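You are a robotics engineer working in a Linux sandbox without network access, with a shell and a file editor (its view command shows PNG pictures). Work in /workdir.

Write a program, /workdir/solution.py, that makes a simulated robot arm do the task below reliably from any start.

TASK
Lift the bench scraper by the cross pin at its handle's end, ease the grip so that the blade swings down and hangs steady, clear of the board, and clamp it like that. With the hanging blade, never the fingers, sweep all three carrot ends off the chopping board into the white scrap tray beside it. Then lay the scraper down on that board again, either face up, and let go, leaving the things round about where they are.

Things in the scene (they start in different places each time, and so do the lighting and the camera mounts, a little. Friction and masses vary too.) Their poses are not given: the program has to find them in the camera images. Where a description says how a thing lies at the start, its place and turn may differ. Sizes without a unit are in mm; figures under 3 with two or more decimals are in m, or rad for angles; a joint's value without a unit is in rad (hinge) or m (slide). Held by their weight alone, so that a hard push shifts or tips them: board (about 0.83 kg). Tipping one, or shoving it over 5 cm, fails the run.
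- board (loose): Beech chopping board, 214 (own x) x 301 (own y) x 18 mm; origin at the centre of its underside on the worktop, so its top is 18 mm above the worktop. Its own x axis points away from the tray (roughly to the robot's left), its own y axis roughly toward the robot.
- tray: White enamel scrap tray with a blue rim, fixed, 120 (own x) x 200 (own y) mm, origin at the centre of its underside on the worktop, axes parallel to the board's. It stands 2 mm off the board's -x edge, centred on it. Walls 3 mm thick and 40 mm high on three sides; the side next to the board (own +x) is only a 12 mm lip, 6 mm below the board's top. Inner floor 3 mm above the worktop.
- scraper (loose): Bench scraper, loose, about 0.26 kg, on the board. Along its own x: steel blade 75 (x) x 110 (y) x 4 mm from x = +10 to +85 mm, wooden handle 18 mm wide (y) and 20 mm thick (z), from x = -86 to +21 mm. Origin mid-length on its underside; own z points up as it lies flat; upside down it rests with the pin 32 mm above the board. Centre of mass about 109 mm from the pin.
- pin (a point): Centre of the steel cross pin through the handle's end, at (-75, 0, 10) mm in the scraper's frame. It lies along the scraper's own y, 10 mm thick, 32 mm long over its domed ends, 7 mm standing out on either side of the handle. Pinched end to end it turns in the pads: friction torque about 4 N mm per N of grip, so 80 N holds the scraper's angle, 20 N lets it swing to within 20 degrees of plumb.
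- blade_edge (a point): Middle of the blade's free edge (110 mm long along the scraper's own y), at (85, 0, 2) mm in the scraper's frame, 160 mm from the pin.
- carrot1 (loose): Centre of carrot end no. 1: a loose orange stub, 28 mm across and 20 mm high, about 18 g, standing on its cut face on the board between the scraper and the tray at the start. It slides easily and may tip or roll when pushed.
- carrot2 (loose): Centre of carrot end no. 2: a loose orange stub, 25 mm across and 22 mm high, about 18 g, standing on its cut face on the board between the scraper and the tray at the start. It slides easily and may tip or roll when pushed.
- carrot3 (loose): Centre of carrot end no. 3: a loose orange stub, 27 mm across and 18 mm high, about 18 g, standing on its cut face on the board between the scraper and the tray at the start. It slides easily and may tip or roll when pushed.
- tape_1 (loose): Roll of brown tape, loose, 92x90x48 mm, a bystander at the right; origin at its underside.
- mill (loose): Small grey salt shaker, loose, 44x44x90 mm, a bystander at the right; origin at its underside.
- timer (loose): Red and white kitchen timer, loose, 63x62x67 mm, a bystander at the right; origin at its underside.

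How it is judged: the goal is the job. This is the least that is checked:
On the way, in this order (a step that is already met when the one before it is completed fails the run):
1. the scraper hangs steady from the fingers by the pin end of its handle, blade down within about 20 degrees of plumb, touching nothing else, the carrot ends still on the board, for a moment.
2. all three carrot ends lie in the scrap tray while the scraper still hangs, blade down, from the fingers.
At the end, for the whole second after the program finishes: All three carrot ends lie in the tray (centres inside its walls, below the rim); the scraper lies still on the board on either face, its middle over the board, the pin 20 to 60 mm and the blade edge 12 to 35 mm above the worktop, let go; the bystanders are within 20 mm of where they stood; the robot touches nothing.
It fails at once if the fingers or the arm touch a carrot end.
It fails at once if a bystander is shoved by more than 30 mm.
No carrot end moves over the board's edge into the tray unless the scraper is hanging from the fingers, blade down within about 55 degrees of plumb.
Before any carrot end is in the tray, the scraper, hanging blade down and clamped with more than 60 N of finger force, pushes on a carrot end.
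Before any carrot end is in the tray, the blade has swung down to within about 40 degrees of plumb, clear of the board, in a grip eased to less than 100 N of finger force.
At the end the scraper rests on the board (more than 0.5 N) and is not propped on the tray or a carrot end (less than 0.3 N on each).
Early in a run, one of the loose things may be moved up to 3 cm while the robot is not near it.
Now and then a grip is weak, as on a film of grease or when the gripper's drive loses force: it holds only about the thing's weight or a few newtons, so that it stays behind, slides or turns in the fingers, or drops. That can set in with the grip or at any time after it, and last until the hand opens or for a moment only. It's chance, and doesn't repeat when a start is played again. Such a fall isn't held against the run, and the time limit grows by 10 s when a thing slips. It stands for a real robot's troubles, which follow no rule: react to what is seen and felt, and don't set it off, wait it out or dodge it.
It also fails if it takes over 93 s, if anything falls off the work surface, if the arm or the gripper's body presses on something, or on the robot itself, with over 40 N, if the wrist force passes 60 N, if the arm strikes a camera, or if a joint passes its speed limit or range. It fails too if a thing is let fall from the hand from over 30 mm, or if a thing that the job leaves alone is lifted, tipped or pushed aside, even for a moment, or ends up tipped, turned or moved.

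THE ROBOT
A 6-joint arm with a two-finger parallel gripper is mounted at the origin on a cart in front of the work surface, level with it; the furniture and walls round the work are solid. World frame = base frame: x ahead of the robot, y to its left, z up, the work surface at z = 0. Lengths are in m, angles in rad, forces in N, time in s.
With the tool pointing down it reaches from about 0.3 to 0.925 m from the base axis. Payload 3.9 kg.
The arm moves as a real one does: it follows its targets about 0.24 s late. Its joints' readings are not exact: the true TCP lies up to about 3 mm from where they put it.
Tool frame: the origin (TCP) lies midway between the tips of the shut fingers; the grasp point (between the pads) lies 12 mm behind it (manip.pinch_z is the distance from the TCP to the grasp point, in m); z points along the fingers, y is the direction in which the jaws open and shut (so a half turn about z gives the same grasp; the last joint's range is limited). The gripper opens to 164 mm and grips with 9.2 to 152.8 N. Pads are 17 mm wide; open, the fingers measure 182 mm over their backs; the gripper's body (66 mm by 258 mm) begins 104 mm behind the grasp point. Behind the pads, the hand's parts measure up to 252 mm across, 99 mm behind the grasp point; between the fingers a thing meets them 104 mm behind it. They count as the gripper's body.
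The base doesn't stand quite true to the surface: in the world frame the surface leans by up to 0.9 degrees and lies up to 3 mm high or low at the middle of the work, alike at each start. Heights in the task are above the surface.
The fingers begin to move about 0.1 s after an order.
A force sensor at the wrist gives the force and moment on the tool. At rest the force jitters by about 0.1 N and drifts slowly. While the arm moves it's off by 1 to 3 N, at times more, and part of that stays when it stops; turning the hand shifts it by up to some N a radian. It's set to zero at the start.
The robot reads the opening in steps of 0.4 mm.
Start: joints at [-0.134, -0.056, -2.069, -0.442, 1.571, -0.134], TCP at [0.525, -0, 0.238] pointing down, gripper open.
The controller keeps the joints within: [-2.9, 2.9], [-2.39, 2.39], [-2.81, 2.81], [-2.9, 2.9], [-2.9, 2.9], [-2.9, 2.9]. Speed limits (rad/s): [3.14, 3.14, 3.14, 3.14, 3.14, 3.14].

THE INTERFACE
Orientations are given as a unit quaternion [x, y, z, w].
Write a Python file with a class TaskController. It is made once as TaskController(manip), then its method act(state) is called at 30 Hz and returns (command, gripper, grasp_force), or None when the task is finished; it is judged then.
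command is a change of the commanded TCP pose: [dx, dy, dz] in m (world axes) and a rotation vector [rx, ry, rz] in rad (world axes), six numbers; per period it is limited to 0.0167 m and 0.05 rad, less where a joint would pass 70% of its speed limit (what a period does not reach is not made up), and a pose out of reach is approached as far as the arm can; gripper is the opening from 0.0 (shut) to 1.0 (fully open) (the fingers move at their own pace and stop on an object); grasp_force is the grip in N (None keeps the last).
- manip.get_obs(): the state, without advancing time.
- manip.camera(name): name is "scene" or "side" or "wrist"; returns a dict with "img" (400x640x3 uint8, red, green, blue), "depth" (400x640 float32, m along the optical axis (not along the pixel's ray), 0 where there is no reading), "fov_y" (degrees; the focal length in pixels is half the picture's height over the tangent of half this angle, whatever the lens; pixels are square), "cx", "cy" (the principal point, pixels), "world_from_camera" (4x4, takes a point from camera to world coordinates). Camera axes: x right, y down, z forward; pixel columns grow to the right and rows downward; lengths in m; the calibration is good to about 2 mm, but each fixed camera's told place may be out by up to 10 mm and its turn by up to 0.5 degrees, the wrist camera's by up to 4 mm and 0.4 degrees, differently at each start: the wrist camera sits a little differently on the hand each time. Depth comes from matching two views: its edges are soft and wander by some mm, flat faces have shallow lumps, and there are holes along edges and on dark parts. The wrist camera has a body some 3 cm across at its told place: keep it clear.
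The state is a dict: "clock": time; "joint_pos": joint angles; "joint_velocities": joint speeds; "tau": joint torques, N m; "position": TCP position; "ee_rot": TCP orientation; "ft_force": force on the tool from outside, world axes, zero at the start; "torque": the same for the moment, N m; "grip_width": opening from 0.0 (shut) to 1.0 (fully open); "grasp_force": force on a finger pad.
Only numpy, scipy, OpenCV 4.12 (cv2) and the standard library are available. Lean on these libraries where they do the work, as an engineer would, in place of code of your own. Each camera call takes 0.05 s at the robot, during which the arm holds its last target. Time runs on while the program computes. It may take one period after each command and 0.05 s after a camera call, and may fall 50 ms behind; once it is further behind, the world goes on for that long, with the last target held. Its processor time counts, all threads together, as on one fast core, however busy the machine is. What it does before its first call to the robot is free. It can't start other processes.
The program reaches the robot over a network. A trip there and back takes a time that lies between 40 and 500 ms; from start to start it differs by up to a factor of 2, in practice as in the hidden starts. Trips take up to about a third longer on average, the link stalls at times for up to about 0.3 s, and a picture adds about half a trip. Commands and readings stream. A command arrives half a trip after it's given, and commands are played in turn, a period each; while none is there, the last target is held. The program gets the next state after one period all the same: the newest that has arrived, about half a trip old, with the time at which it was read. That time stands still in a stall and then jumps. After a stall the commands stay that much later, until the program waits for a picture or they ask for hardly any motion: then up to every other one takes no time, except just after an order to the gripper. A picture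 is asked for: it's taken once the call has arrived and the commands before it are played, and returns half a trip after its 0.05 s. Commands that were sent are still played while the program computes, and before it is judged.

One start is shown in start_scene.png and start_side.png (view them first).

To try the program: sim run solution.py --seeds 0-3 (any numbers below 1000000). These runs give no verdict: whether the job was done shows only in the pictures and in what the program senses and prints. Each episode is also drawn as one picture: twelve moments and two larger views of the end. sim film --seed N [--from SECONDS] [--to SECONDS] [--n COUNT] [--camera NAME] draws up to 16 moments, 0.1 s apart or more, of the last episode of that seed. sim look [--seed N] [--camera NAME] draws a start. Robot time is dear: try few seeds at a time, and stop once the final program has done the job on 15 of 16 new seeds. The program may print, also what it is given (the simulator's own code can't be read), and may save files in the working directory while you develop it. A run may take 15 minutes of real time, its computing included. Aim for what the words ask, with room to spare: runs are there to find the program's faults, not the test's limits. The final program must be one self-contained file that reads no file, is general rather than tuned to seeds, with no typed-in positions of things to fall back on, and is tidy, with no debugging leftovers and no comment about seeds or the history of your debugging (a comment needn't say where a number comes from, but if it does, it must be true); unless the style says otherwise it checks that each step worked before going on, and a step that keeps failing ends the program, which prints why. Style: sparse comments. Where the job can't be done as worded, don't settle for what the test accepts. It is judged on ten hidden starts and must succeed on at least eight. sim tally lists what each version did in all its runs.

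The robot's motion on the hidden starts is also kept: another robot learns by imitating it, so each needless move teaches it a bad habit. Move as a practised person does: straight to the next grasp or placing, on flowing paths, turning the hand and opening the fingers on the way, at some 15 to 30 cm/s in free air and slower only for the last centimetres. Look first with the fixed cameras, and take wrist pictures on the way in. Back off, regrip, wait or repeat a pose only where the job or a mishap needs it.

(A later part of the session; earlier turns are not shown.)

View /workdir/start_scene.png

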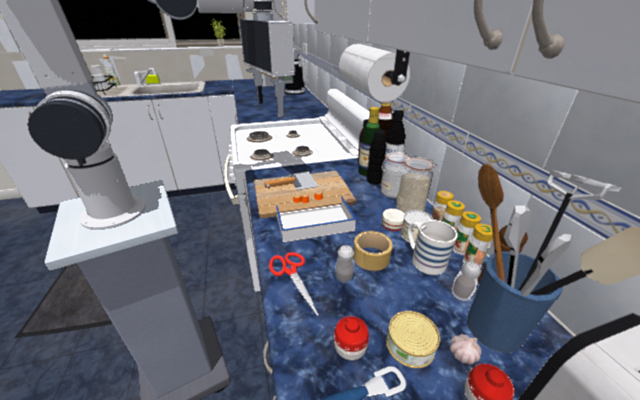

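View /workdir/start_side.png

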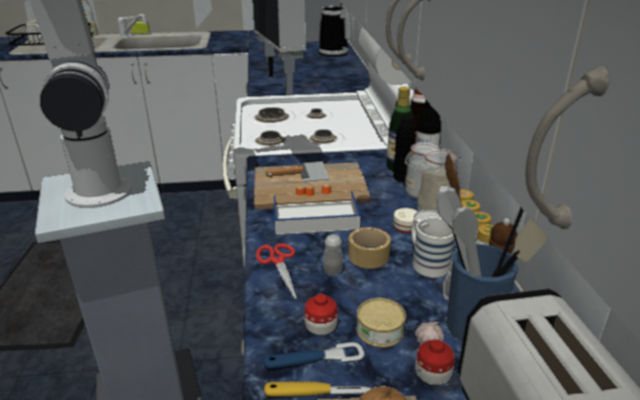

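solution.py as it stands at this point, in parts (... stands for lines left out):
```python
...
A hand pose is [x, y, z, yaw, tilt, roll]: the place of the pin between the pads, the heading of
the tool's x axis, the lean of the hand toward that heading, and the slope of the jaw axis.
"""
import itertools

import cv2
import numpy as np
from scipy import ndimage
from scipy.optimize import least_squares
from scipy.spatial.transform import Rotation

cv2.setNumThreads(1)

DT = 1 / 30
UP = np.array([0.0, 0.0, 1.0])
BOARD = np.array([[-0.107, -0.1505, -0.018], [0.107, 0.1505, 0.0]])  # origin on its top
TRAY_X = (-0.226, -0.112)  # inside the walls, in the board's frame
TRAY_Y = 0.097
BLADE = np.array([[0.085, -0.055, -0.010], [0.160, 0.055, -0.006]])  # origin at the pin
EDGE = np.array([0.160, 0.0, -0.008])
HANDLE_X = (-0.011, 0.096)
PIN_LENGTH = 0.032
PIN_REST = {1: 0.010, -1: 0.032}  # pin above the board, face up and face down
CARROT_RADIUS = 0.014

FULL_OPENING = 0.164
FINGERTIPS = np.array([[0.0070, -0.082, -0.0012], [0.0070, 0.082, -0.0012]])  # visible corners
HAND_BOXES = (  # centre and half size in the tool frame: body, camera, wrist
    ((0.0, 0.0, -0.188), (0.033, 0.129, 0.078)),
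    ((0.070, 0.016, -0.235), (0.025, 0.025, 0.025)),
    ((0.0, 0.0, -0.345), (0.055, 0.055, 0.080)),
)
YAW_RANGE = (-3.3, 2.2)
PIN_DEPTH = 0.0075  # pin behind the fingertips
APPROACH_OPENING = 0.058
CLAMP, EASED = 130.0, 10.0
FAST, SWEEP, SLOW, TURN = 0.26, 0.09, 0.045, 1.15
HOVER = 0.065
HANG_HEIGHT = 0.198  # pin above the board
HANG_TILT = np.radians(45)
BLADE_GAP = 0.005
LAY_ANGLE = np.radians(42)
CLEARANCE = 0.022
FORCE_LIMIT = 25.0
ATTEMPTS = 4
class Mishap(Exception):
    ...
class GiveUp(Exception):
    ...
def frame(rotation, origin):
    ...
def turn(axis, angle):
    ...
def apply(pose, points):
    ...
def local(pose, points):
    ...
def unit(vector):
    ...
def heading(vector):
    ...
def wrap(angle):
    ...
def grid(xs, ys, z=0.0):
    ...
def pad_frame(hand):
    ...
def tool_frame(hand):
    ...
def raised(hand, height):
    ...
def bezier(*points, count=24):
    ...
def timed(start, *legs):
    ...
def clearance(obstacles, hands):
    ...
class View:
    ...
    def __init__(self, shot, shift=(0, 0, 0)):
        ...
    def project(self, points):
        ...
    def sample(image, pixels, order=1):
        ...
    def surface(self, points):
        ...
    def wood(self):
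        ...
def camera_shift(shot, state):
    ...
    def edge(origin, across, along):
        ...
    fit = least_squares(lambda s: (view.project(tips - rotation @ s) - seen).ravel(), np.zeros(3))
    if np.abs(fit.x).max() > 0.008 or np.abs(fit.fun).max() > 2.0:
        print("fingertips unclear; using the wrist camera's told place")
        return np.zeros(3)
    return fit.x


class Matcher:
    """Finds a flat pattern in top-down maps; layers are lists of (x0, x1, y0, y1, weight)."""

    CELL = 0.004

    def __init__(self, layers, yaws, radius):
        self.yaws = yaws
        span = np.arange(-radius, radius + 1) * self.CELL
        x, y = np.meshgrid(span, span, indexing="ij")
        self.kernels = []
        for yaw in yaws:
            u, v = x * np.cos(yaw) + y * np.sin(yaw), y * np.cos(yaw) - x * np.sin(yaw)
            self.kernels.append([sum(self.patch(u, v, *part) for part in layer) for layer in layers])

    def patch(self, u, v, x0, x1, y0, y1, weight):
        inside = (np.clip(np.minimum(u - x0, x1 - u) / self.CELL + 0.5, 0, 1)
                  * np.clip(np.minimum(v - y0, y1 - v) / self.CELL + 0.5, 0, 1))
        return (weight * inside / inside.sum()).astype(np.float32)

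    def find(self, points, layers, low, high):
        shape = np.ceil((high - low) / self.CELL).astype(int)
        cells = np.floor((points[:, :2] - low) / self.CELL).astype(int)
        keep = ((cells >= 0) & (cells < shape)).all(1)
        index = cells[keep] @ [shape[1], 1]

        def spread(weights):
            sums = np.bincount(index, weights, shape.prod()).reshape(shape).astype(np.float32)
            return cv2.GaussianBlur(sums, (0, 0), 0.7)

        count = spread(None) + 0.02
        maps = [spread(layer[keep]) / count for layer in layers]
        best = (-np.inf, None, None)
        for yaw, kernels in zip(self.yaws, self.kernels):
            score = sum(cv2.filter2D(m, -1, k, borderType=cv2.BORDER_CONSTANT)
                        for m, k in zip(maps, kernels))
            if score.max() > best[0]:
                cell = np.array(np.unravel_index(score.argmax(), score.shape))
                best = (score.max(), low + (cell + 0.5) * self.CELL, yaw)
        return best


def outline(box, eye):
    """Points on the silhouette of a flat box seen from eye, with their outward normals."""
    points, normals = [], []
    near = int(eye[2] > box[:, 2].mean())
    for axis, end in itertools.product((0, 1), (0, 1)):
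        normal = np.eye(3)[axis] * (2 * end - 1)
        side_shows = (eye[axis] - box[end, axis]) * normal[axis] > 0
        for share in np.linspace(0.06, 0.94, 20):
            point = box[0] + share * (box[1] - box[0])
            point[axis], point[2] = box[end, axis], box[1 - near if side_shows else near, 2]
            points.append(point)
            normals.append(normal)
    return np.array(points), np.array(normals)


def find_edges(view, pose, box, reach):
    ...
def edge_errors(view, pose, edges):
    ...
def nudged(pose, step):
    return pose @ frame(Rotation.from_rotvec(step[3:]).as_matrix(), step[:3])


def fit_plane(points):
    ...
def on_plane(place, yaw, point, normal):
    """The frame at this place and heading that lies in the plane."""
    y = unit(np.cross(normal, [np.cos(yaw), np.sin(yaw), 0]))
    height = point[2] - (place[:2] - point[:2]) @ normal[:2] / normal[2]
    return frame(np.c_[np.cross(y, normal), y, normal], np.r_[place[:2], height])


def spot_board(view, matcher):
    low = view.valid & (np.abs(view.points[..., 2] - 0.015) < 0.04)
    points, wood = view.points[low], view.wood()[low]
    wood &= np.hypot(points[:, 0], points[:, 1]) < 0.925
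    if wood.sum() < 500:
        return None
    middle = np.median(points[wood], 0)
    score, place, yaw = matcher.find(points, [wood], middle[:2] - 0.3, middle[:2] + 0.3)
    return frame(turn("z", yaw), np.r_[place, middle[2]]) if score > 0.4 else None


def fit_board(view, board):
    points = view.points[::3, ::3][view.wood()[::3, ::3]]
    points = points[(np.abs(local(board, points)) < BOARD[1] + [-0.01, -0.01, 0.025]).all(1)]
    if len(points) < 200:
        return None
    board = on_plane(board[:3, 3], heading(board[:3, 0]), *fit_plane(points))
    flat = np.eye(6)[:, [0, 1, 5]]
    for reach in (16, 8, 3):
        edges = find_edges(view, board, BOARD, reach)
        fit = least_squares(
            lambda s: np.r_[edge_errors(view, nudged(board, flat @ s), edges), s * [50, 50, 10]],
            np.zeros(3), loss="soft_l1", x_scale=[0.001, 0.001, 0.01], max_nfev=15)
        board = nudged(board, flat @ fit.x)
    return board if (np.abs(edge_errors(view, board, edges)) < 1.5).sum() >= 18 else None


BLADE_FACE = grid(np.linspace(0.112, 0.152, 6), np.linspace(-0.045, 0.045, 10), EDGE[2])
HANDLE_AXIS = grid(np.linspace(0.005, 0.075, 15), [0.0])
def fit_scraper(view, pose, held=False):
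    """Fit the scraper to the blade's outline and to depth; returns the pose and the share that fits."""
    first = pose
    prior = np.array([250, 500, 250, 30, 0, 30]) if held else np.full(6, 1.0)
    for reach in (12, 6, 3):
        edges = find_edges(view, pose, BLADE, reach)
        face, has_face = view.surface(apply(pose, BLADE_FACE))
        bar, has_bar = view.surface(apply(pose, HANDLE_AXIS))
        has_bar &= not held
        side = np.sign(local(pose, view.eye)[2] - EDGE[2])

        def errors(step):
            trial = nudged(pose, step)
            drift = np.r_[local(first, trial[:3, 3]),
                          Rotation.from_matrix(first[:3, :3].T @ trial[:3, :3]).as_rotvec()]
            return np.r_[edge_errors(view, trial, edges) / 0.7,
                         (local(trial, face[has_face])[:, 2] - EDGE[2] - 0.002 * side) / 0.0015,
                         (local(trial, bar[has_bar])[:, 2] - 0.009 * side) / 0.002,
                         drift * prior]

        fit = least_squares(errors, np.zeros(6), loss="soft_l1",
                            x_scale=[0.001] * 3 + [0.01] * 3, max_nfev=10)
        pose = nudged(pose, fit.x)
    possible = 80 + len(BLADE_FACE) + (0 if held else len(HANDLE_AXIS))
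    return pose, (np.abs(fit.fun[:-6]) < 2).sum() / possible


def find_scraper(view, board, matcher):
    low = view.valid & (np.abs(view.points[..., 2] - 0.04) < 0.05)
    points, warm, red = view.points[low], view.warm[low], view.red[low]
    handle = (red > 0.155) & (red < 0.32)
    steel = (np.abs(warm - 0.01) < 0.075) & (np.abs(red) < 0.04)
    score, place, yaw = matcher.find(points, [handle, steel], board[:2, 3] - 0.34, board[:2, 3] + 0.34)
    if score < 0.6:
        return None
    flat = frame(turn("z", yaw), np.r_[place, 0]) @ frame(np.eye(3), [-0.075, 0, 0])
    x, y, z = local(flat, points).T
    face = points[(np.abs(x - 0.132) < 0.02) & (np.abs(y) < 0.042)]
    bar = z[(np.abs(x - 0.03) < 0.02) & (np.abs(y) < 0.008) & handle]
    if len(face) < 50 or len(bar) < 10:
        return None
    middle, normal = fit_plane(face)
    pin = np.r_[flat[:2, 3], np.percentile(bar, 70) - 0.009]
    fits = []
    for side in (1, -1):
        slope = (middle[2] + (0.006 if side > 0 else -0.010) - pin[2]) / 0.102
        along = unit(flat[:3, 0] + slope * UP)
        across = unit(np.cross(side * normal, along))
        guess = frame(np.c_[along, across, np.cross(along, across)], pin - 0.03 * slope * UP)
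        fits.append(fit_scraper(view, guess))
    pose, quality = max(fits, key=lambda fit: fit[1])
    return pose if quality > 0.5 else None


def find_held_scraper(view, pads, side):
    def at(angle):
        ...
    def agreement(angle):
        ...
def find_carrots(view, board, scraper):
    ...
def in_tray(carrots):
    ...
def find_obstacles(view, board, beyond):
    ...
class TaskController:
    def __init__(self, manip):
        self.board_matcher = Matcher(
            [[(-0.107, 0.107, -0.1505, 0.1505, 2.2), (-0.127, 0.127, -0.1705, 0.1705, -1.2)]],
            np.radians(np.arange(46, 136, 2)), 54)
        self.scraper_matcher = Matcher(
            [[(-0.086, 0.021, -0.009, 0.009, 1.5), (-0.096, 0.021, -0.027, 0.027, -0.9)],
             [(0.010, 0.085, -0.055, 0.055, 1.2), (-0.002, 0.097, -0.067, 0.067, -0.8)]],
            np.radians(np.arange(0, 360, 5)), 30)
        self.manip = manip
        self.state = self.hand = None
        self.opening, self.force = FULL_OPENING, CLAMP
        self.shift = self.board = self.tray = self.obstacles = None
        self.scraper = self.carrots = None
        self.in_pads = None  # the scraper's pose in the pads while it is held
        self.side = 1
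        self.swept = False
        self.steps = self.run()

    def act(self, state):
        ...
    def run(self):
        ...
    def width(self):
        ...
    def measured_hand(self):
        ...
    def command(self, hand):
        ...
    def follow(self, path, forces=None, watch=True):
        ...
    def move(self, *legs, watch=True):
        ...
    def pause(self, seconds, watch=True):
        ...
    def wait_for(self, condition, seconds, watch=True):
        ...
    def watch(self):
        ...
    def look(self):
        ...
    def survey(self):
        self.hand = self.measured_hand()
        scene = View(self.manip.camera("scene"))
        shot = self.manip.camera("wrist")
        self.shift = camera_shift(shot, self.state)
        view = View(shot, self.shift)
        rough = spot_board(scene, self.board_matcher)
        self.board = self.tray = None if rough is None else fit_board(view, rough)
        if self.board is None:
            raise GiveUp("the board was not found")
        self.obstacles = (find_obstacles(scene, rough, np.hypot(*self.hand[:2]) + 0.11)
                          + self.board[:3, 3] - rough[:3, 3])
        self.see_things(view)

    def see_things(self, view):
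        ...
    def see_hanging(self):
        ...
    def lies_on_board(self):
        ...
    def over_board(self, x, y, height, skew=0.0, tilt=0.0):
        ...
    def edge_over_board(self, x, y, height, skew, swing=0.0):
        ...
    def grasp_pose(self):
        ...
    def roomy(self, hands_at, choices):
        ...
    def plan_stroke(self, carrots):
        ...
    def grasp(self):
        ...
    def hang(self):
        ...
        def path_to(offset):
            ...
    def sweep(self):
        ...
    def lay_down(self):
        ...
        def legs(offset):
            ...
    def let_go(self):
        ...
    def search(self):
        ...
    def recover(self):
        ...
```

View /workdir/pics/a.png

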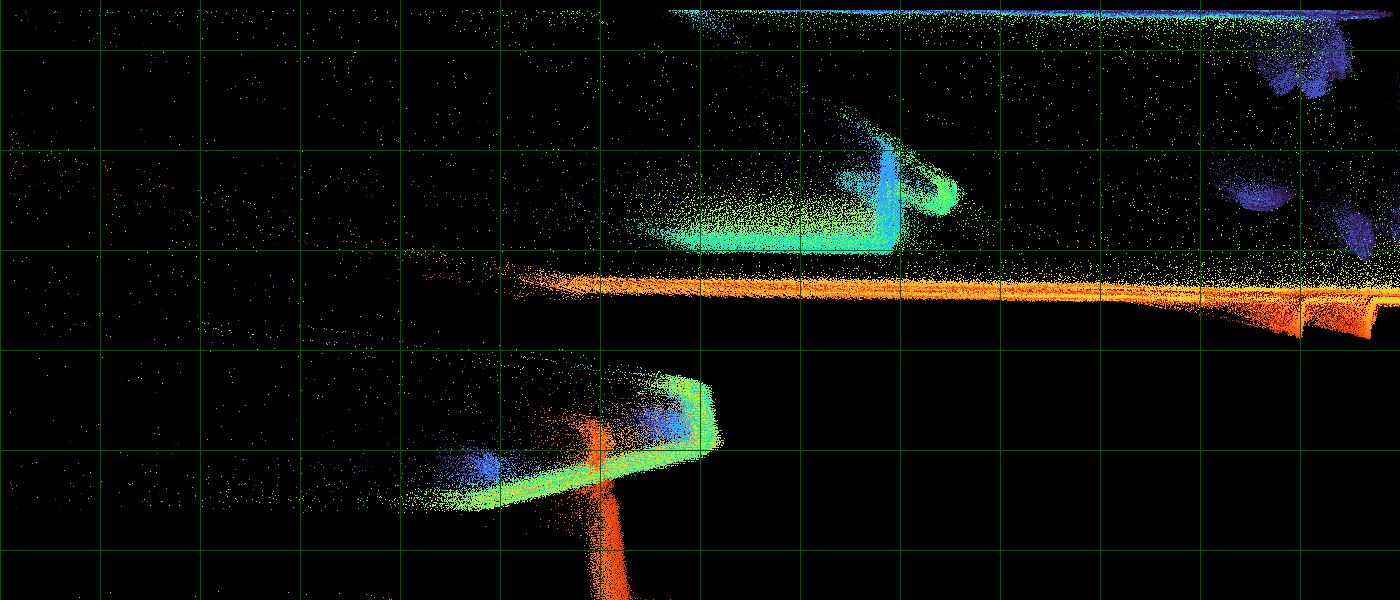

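```bash
cd /workdir; cat > v.py <<'E'
import pickle,numpy as np,cv2,solution as S,cProfile,pstats
class M:
    def camera(s,n): return D[n]
c=S.TaskController(M())
ims=[]
for i in range(12):
    D=pickle.load(open(f'data/p{i}.pkl','rb'))
    v=S.View(D['scene']); b=S.spot_board(v,c.board_matcher)
    m=v.valid&(np.abs(v.points-[.55,-.17,.018])<[.08,.04,.02]).all(-1)
    print(i,None if b is None else (b[:3,3].round(3),np.degrees(S.heading(b[:3,0]))),np.percentile(v.warm[m],[25,50,90]).round(2),np.percentile(v.red[m],[25,50,90]).round(2))
    im=D['scene']['img'][...,::-1].copy(); im[v.wood()]=(0,255,0); ims.append(im[100:400,150:640])
cv2.imwrite('pics/a.png',np.vstack([np.hstack(ims[i:i+4]) for i in range(0,12,4)]))
D=pickle.load(open(f'data/p0.pkl','rb')); c.state=D['st']
cProfile.run('c.survey()','/tmp/pr'); pstats.Stats('/tmp/pr').sort_stats('cumtime').print_stats(22)
E
python3 v.py | cut -c1-170
```

View /workdir/pics/a.png

```text
0 (array([ 0.53 , -0.222,  0.028]), np.float64(68.00000000000001)) [-0.    0.09  0.16] [0.01 0.04 0.08]
1 (array([ 0.567, -0.143,  0.013]), np.float64(78.0)) [0.14 0.18 0.37] [0.07 0.09 0.23]
2 None [0.21 0.22 0.7 ] [0.1  0.1  0.42]
3 (array([ 0.531, -0.212,  0.021]), np.float64(70.0)) [0.   0.1  0.24] [0.   0.05 0.14]
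4 (array([ 0.534, -0.204,  0.023]), np.float64(70.0)) [-0.    0.11  0.16] [0.01 0.04 0.08]
5 (array([ 0.535, -0.212,  0.016]), np.float64(72.0)) [0.01 0.14 0.35] [0.02 0.06 0.19]
6 (array([ 0.552, -0.198,  0.024]), np.float64(76.0)) [-0.    0.12  0.15] [0.01 0.05 0.07]
7 (array([ 0.593, -0.18 ,  0.018]), np.float64(72.0)) [0.12 0.14 0.18] [0.04 0.06 0.08]
8 (array([ 0.569, -0.17 ,  0.03 ]), np.float64(59.99999999999999)) [0.17 0.19 0.38] [0.08 0.09 0.26]
9 None [0.17 0.19 0.39] [0.08 0.09 0.3 ]
10 (array([ 0.551, -0.132,  0.025]), np.float64(72.0)) [0.13 0.17 0.47] [0.05 0.08 0.3 ]
11 (array([ 0.543, -0.202,  0.015]), np.float64(64.0)) [-0.    0.14  0.19] [0.01 0.07 0.09]
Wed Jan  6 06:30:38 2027    /tmp/pr

         70805 function calls (70702 primitive calls) in 1.237 seconds

   Ordered by: cumulative time
   List reduced from 342 to 22 due to restriction <22>

   ncalls  tottime  percall  cumtime  percall filename:lineno(function)
        1    0.000    0.000    1.237    1.237 {built-in method builtins.exec}
        1    0.002    0.002    1.237    1.237 <string>:1(<module>)
        1    0.000    0.000    1.235    1.235 /workdir/solution.py:549(survey)
        1    0.000    0.000    0.825    0.825 /workdir/solution.py:563(see_things)
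        1    0.010    0.010    0.810    0.810 /workdir/solution.py:367(find_scraper)
        2    0.018    0.009    0.772    0.386 /workdir/solution.py:229(find)
      126    0.011    0.000    0.761    0.006 {built-in method builtins.sum}
      306    0.001    0.000    0.728    0.002 /workdir/solution.py:243(<genexpr>)
      189    0.727    0.004    0.727    0.004 {filter2D}
        2    0.001    0.000    0.233    0.117 /workdir/solution.py:340(fit_scraper)
        1    0.007    0.007    0.222    0.222 /workdir/solution.py:309(spot_board)
      231    0.033    0.000    0.146    0.001 /workdir/solution.py:351(errors)
```

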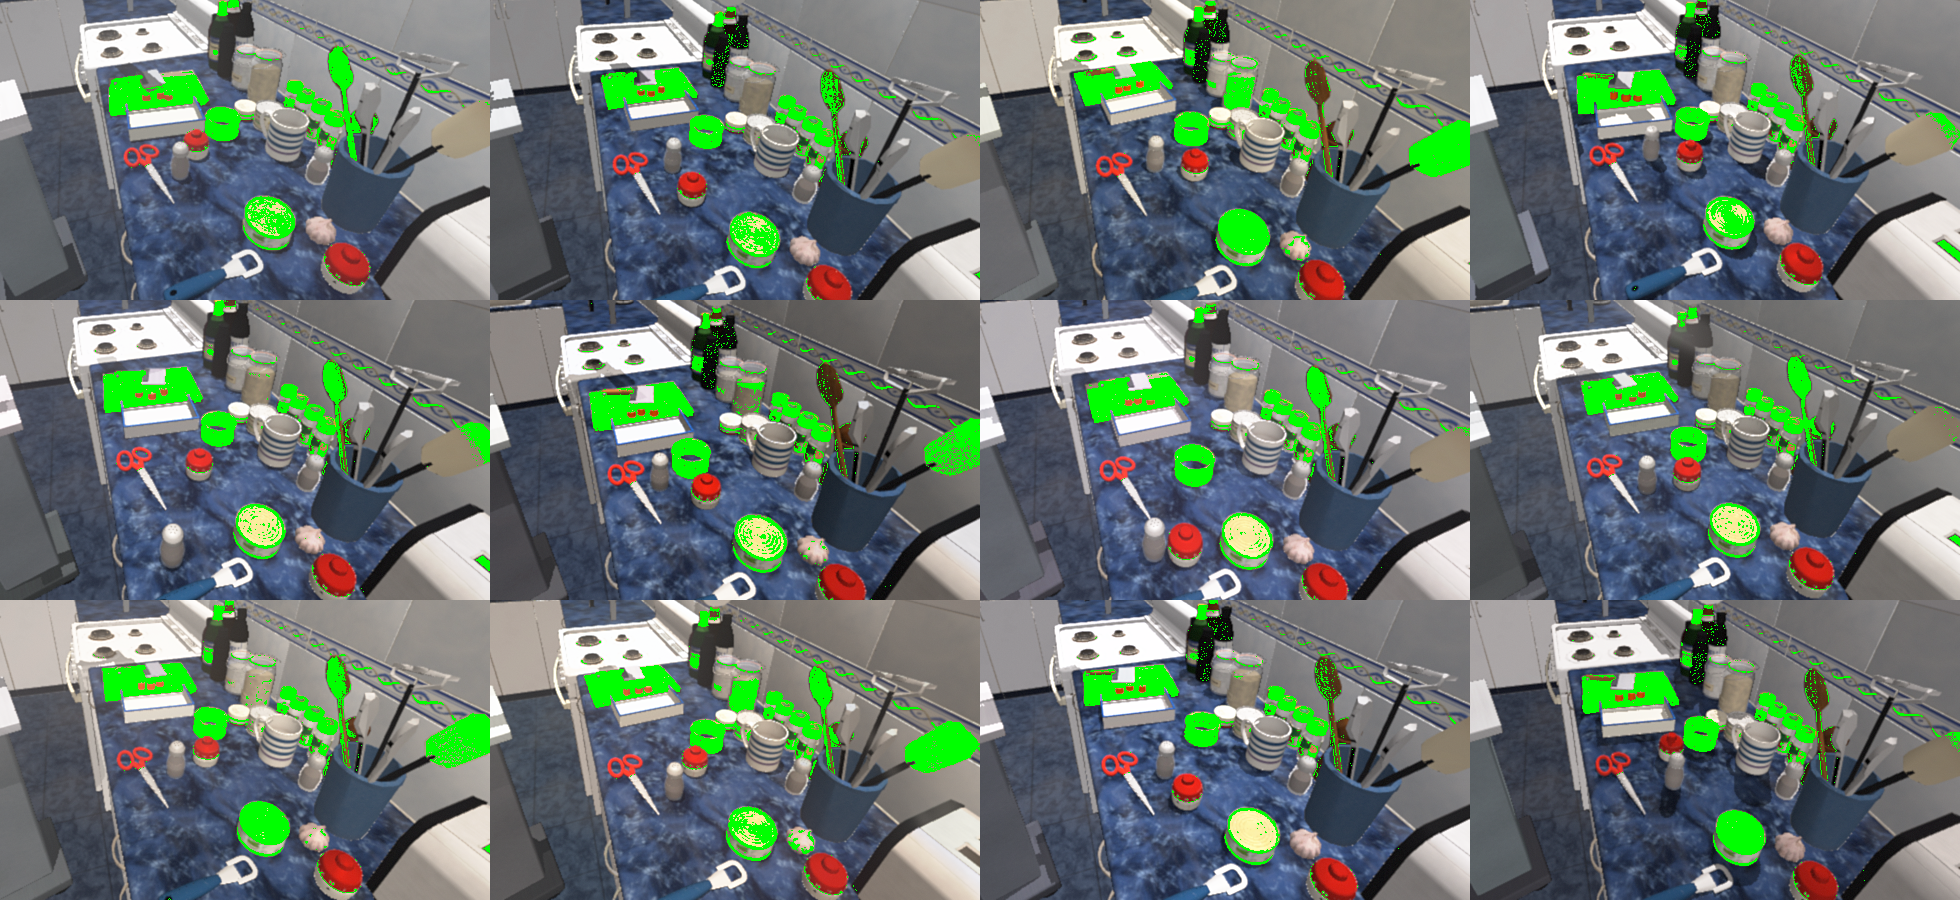

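```bash
cd /workdir; cat > ed.py <<'E'
import re
def sub(a,b,n=1):
    s=open('/workdir/solution.py').read(); assert s.count(a)>=1,a; assert n==0 or s.count(a)==n,(s.count(a),a); open('/workdir/solution.py','w').write(s.replace(a,b))
def block(start,end,new):
    s=open('/workdir/solution.py').read(); i=s.index(start); j=len(s) if end is None else s.index(end,i+1); open('/workdir/solution.py','w').write(s[:i]+new+s[j:])
E
cat > e1.py <<'E'
from ed import *
sub("from scipy import ndimage","from scipy import fft, ndimage")
block("class Matcher:","def outline(",'''class Matcher:
    """Finds a flat pattern in top-down maps; a layer is a list of (x0, x1, y0, y1, weight)."""

    CELL, SIZE = 0.004, 160

    def __init__(self, layers, yaws):
        self.yaws = yaws
        span = fft.fftfreq(self.SIZE, 1 / self.SIZE) * self.CELL
        x, y = np.meshgrid(span, span, indexing="ij")
        kernels = []
        for yaw in yaws:
            u, v = x * np.cos(yaw) + y * np.sin(yaw), y * np.cos(yaw) - x * np.sin(yaw)
            kernels.append([sum(self.patch(u, v, *part) for part in layer) for layer in layers])
        self.spectra = fft.rfft2(np.array(kernels, np.float32)).conj()

    def patch(self, u, v, x0, x1, y0, y1, weight):
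        inside = (np.clip(np.minimum(u - x0, x1 - u) / self.CELL + 0.5, 0, 1)
                  * np.clip(np.minimum(v - y0, y1 - v) / self.CELL + 0.5, 0, 1))
        return weight * inside / inside.sum()

    def find(self, points, layers, middle):
        """Score, place and heading of the best match round the given middle."""
        corner = middle[:2] - self.CELL * self.SIZE / 2
        cells = np.floor((points[:, :2] - corner) / self.CELL).astype(int)
        keep = ((cells >= 0) & (cells < self.SIZE)).all(1)
        index = cells[keep] @ [self.SIZE, 1]

        def spread(weights):
            sums = np.bincount(index, weights, self.SIZE ** 2).reshape(self.SIZE, self.SIZE)
            return cv2.GaussianBlur(sums.astype(np.float32), (0, 0), 0.7)

        count = spread(None) + 0.02
        maps = np.array([spread(layer[keep]) / count for layer in layers])
        scores = fft.irfft2((self.spectra * fft.rfft2(maps)).sum(1))
        k, *cell = np.unravel_index(scores.argmax(), scores.shape)
        return scores.max(), corner + (np.array(cell) + 0.5) * self.CELL, self.yaws[k]


''')
block("def spot_board(","def fit_board(",'''def spot_board(view, matcher):
    low = view.valid & (np.abs(view.points[..., 2] - 0.015) < 0.04)
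    points, wood = view.points[low], view.wood()[low]
    wood &= np.hypot(points[:, 0], points[:, 1]) < REACH
    if wood.sum() < 500:
        return None
    covered, xs, ys = np.histogram2d(*points[wood, :2].T, bins=180, range=[[-REACH, REACH]] * 2)
    i, j = np.unravel_index(ndimage.gaussian_filter(1.0 * (covered > 0), 7).argmax(), covered.shape)
    score, place, yaw = matcher.find(points, [2.0 * wood - 1], np.array([xs[i], ys[j]]))
    height = np.median(points[wood & (np.linalg.norm(points[:, :2] - place, axis=1) < 0.15), 2])
    return frame(turn("z", yaw), np.r_[place, height]) if score > 0.7 else None


''')
sub("FULL_OPENING = 0.164","REACH = 0.925\nFULL_OPENING = 0.164")
sub("board[:2, 3] - 0.34, board[:2, 3] + 0.34)","board[:3, 3])")
sub("""[[(-0.107, 0.107, -0.1505, 0.1505, 2.2), (-0.127, 0.127, -0.1705, 0.1705, -1.2)]],
            np.radians(np.arange(46, 136, 2)), 54)""","""[[(-0.107, 0.107, -0.1505, 0.1505, 3.9), (-0.127, 0.127, -0.1705, 0.1705, -3.0)]],
            np.radians(np.arange(0, 180, 2)))""")
sub("np.radians(np.arange(0, 360, 5)), 30)","np.radians(np.arange(0, 360, 5)))")
sub("Rotation.from_rotvec(step[3:]).as_matrix()","cv2.Rodrigues(step[3:])[0]")
sub("Rotation.from_matrix(first[:3, :3].T @ trial[:3, :3]).as_rotvec()]","cv2.Rodrigues(first[:3, :3].T @ trial[:3, :3])[0].ravel()]")
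sub("max_nfev=10","max_nfev=6")
sub("max_nfev=15","max_nfev=8")
sub("""        self.board = self.tray = None if rough is None else fit_board(view, rough)
""","""        guesses = [guess for guess in (spot_board(view, self.board_matcher), rough) if guess is not None]
        self.board = self.tray = None if rough is None else fit_board(view, guesses[0])
""")
E
python3 e1.py; python3 off.py
```

View /workdir/pics/a.png

```text
0 t0.64 shift [-1.8 -1.7  1.8] board [ 533.  -214.5   15.5] 69.2 z@ 15.4 pin (array([ 55.6, 129.4,  11.3]), array([-0.003, -0.004])) [[-62.0, -10.0], [-60.0, 37.0], [-71.0, -33.0]] 2552
    [-0.028  0.003] [-0.124  0.003] 0.0 [np.float64(0.057), np.float64(0.07)] t0.03
1 t0.56 shift [-1.1  0.6  3.1] board [ 564.6 -143.8   17.1] 76.1 z@ 16.9 pin (array([ 69.3, 119.4,  10.8]), array([ 0.   , -0.008])) [[-73.0, 4.0], [-62.0, -33.0], [-60.0, 35.0]] 2264
    [-0.022 -0.009] [-0.136  0.024] 16.0 [np.float64(0.028), np.float64(0.084)] t0.06
2 t0.53 shift [ 1.5 -0.9  1.4] board [ 559.1 -105.1   15.8] 80.0 z@ 15.9 pin (array([ 60.5, 103. ,  11.8]), array([-0.006, -0.01 ])) [[-85.0, 35.0], [-70.0, -43.0], [-77.0, 4.0]] 2129
    [-0.028 -0.022] [-0.139  0.019] 20.0 [np.float64(0.028), np.float64(0.079)] t0.08
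3 t0.58 shift [-2.2 -1.7 -0. ] board [ 535.7 -215.9   19.1] 69.8 z@ 18.4 pin (array([ 82.5, 116.4,  10. ]), array([ 0.011, -0.002])) [[-57.0, 38.0], [-73.0, 2.0], [-79.0, -34.0]] 2366
    [-0.025  0.003] [-0.124  0.003] 0.0 [np.float64(0.049), np.float64(0.07)] t0.04
4 t0.59 shift [-1.2  2.2 -2.4] board [ 543.7 -199.4   17.8] 70.0 z@ 17.5 pin (array([77.1, 98.7, 10.7]), array([ 0.004, -0.01 ])) [[-74.0, 4.0], [-60.0, -35.0], [-56.0, 41.0]] 2343
    [-0.024  0.003] [-0.124  0.003] 0.0 [np.float64(0.04), np.float64(0.069)] t0.05
5 t0.60 shift [-2.2  4.1 -0.4] board [ 532.4 -213.1   17. ] 72.0 z@ 16.6 pin (array([70.7, 98.4, 10.7]), array([0.002, 0.009])) [[-86.0, -28.0], [-75.0, 8.0], [-75.0, 37.0]] 2523
    [-0.043  0.006] [-0.124  0.006] 0.0 [np.float64(0.06), np.float64(0.066)] t0.03
6 t0.53 shift [-2.2 -0.   3.9] board [ 554.  -196.6   16.7] 75.2 z@ 16.4 pin (array([75.6, 94.7, 11.1]), array([-0.003, -0.009])) [[-60.0, 6.0], [-64.0, 36.0], [-78.0, -30.0]] 2454
    [-0.028  0.003] [-0.124  0.003] 0.0 [np.float64(0.025), np.float64(0.025)] t0.06
7 t0.56 shift [-0.4  0.   1.8] board [ 593.4 -176.5   19.2] 71.6 z@ 18.8 pin (array([ 40.5, 126. ,  10.7]), array([-0.002, -0.006])) [[-62.0, -36.0], [-80.0, -0.0], [-56.0, 40.0]] 2453
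    [-0.019 -0.012] [-0.139  0.032] 20.0 [np.float64(0.025), np.float64(0.082)] t0.07
8 t0.54 shift [ 1.6 -0.8 -1.1] board [ 570.5 -132.2   16.8] 70.8 z@ 16.7 pin (array([45.3, 93.2, 11.6]), array([-0.004, -0.002])) [[-73.0, 1.0], [-69.0, 31.0], [-60.0, -32.0]] 2361
    [-0.024 -0.006] [-0.13   0.009] 8.0 [np.float64(0.024), np.float64(0.075)] t0.07
9 t0.50 shift [-0.3 -0.1  1.6] board [ 565.8 -109.1   15.2] 77.8 z@ 15.5 pin (array([ 73.5, 101.3,  11.5]), array([ 0.   , -0.013])) [[-82.0, 38.0], [-85.0, -36.0], [-82.0, -3.0]] 2186
    [-0.044 -0.009] [-0.136  0.017] 16.0 [np.float64(0.026), np.float64(0.068)] t0.11
10 t0.57 shift [-3.1  1.2  2. ] board [ 558.  -137.1   16.7] 69.7 z@ 16.5 pin (array([ 65.9, 131.7,  10.5]), array([ 0.011, -0.003])) [[-69.0, 37.0], [-76.0, -34.0], [-57.0, 5.0]] 2233
    [-0.025  0.   ] [-0.124  0.   ] 0.0 [np.float64(0.025), np.float64(0.061)] t0.05
11 t0.62 shift [-3.1 -2.7 -0.9] board [ 554.4 -179.7   16.2] 69.3 z@ 15.7 pin (array([ 69.9, 129.2,  10.5]), array([ 0.009, -0.006])) [[-67.0, 37.0], [-67.0, -2.0], [-57.0, -33.0]] 2272
    [-0.025  0.003] [-0.124  0.003] 0.0 [np.float64(0.033), np.float64(0.072)] t0.04
```

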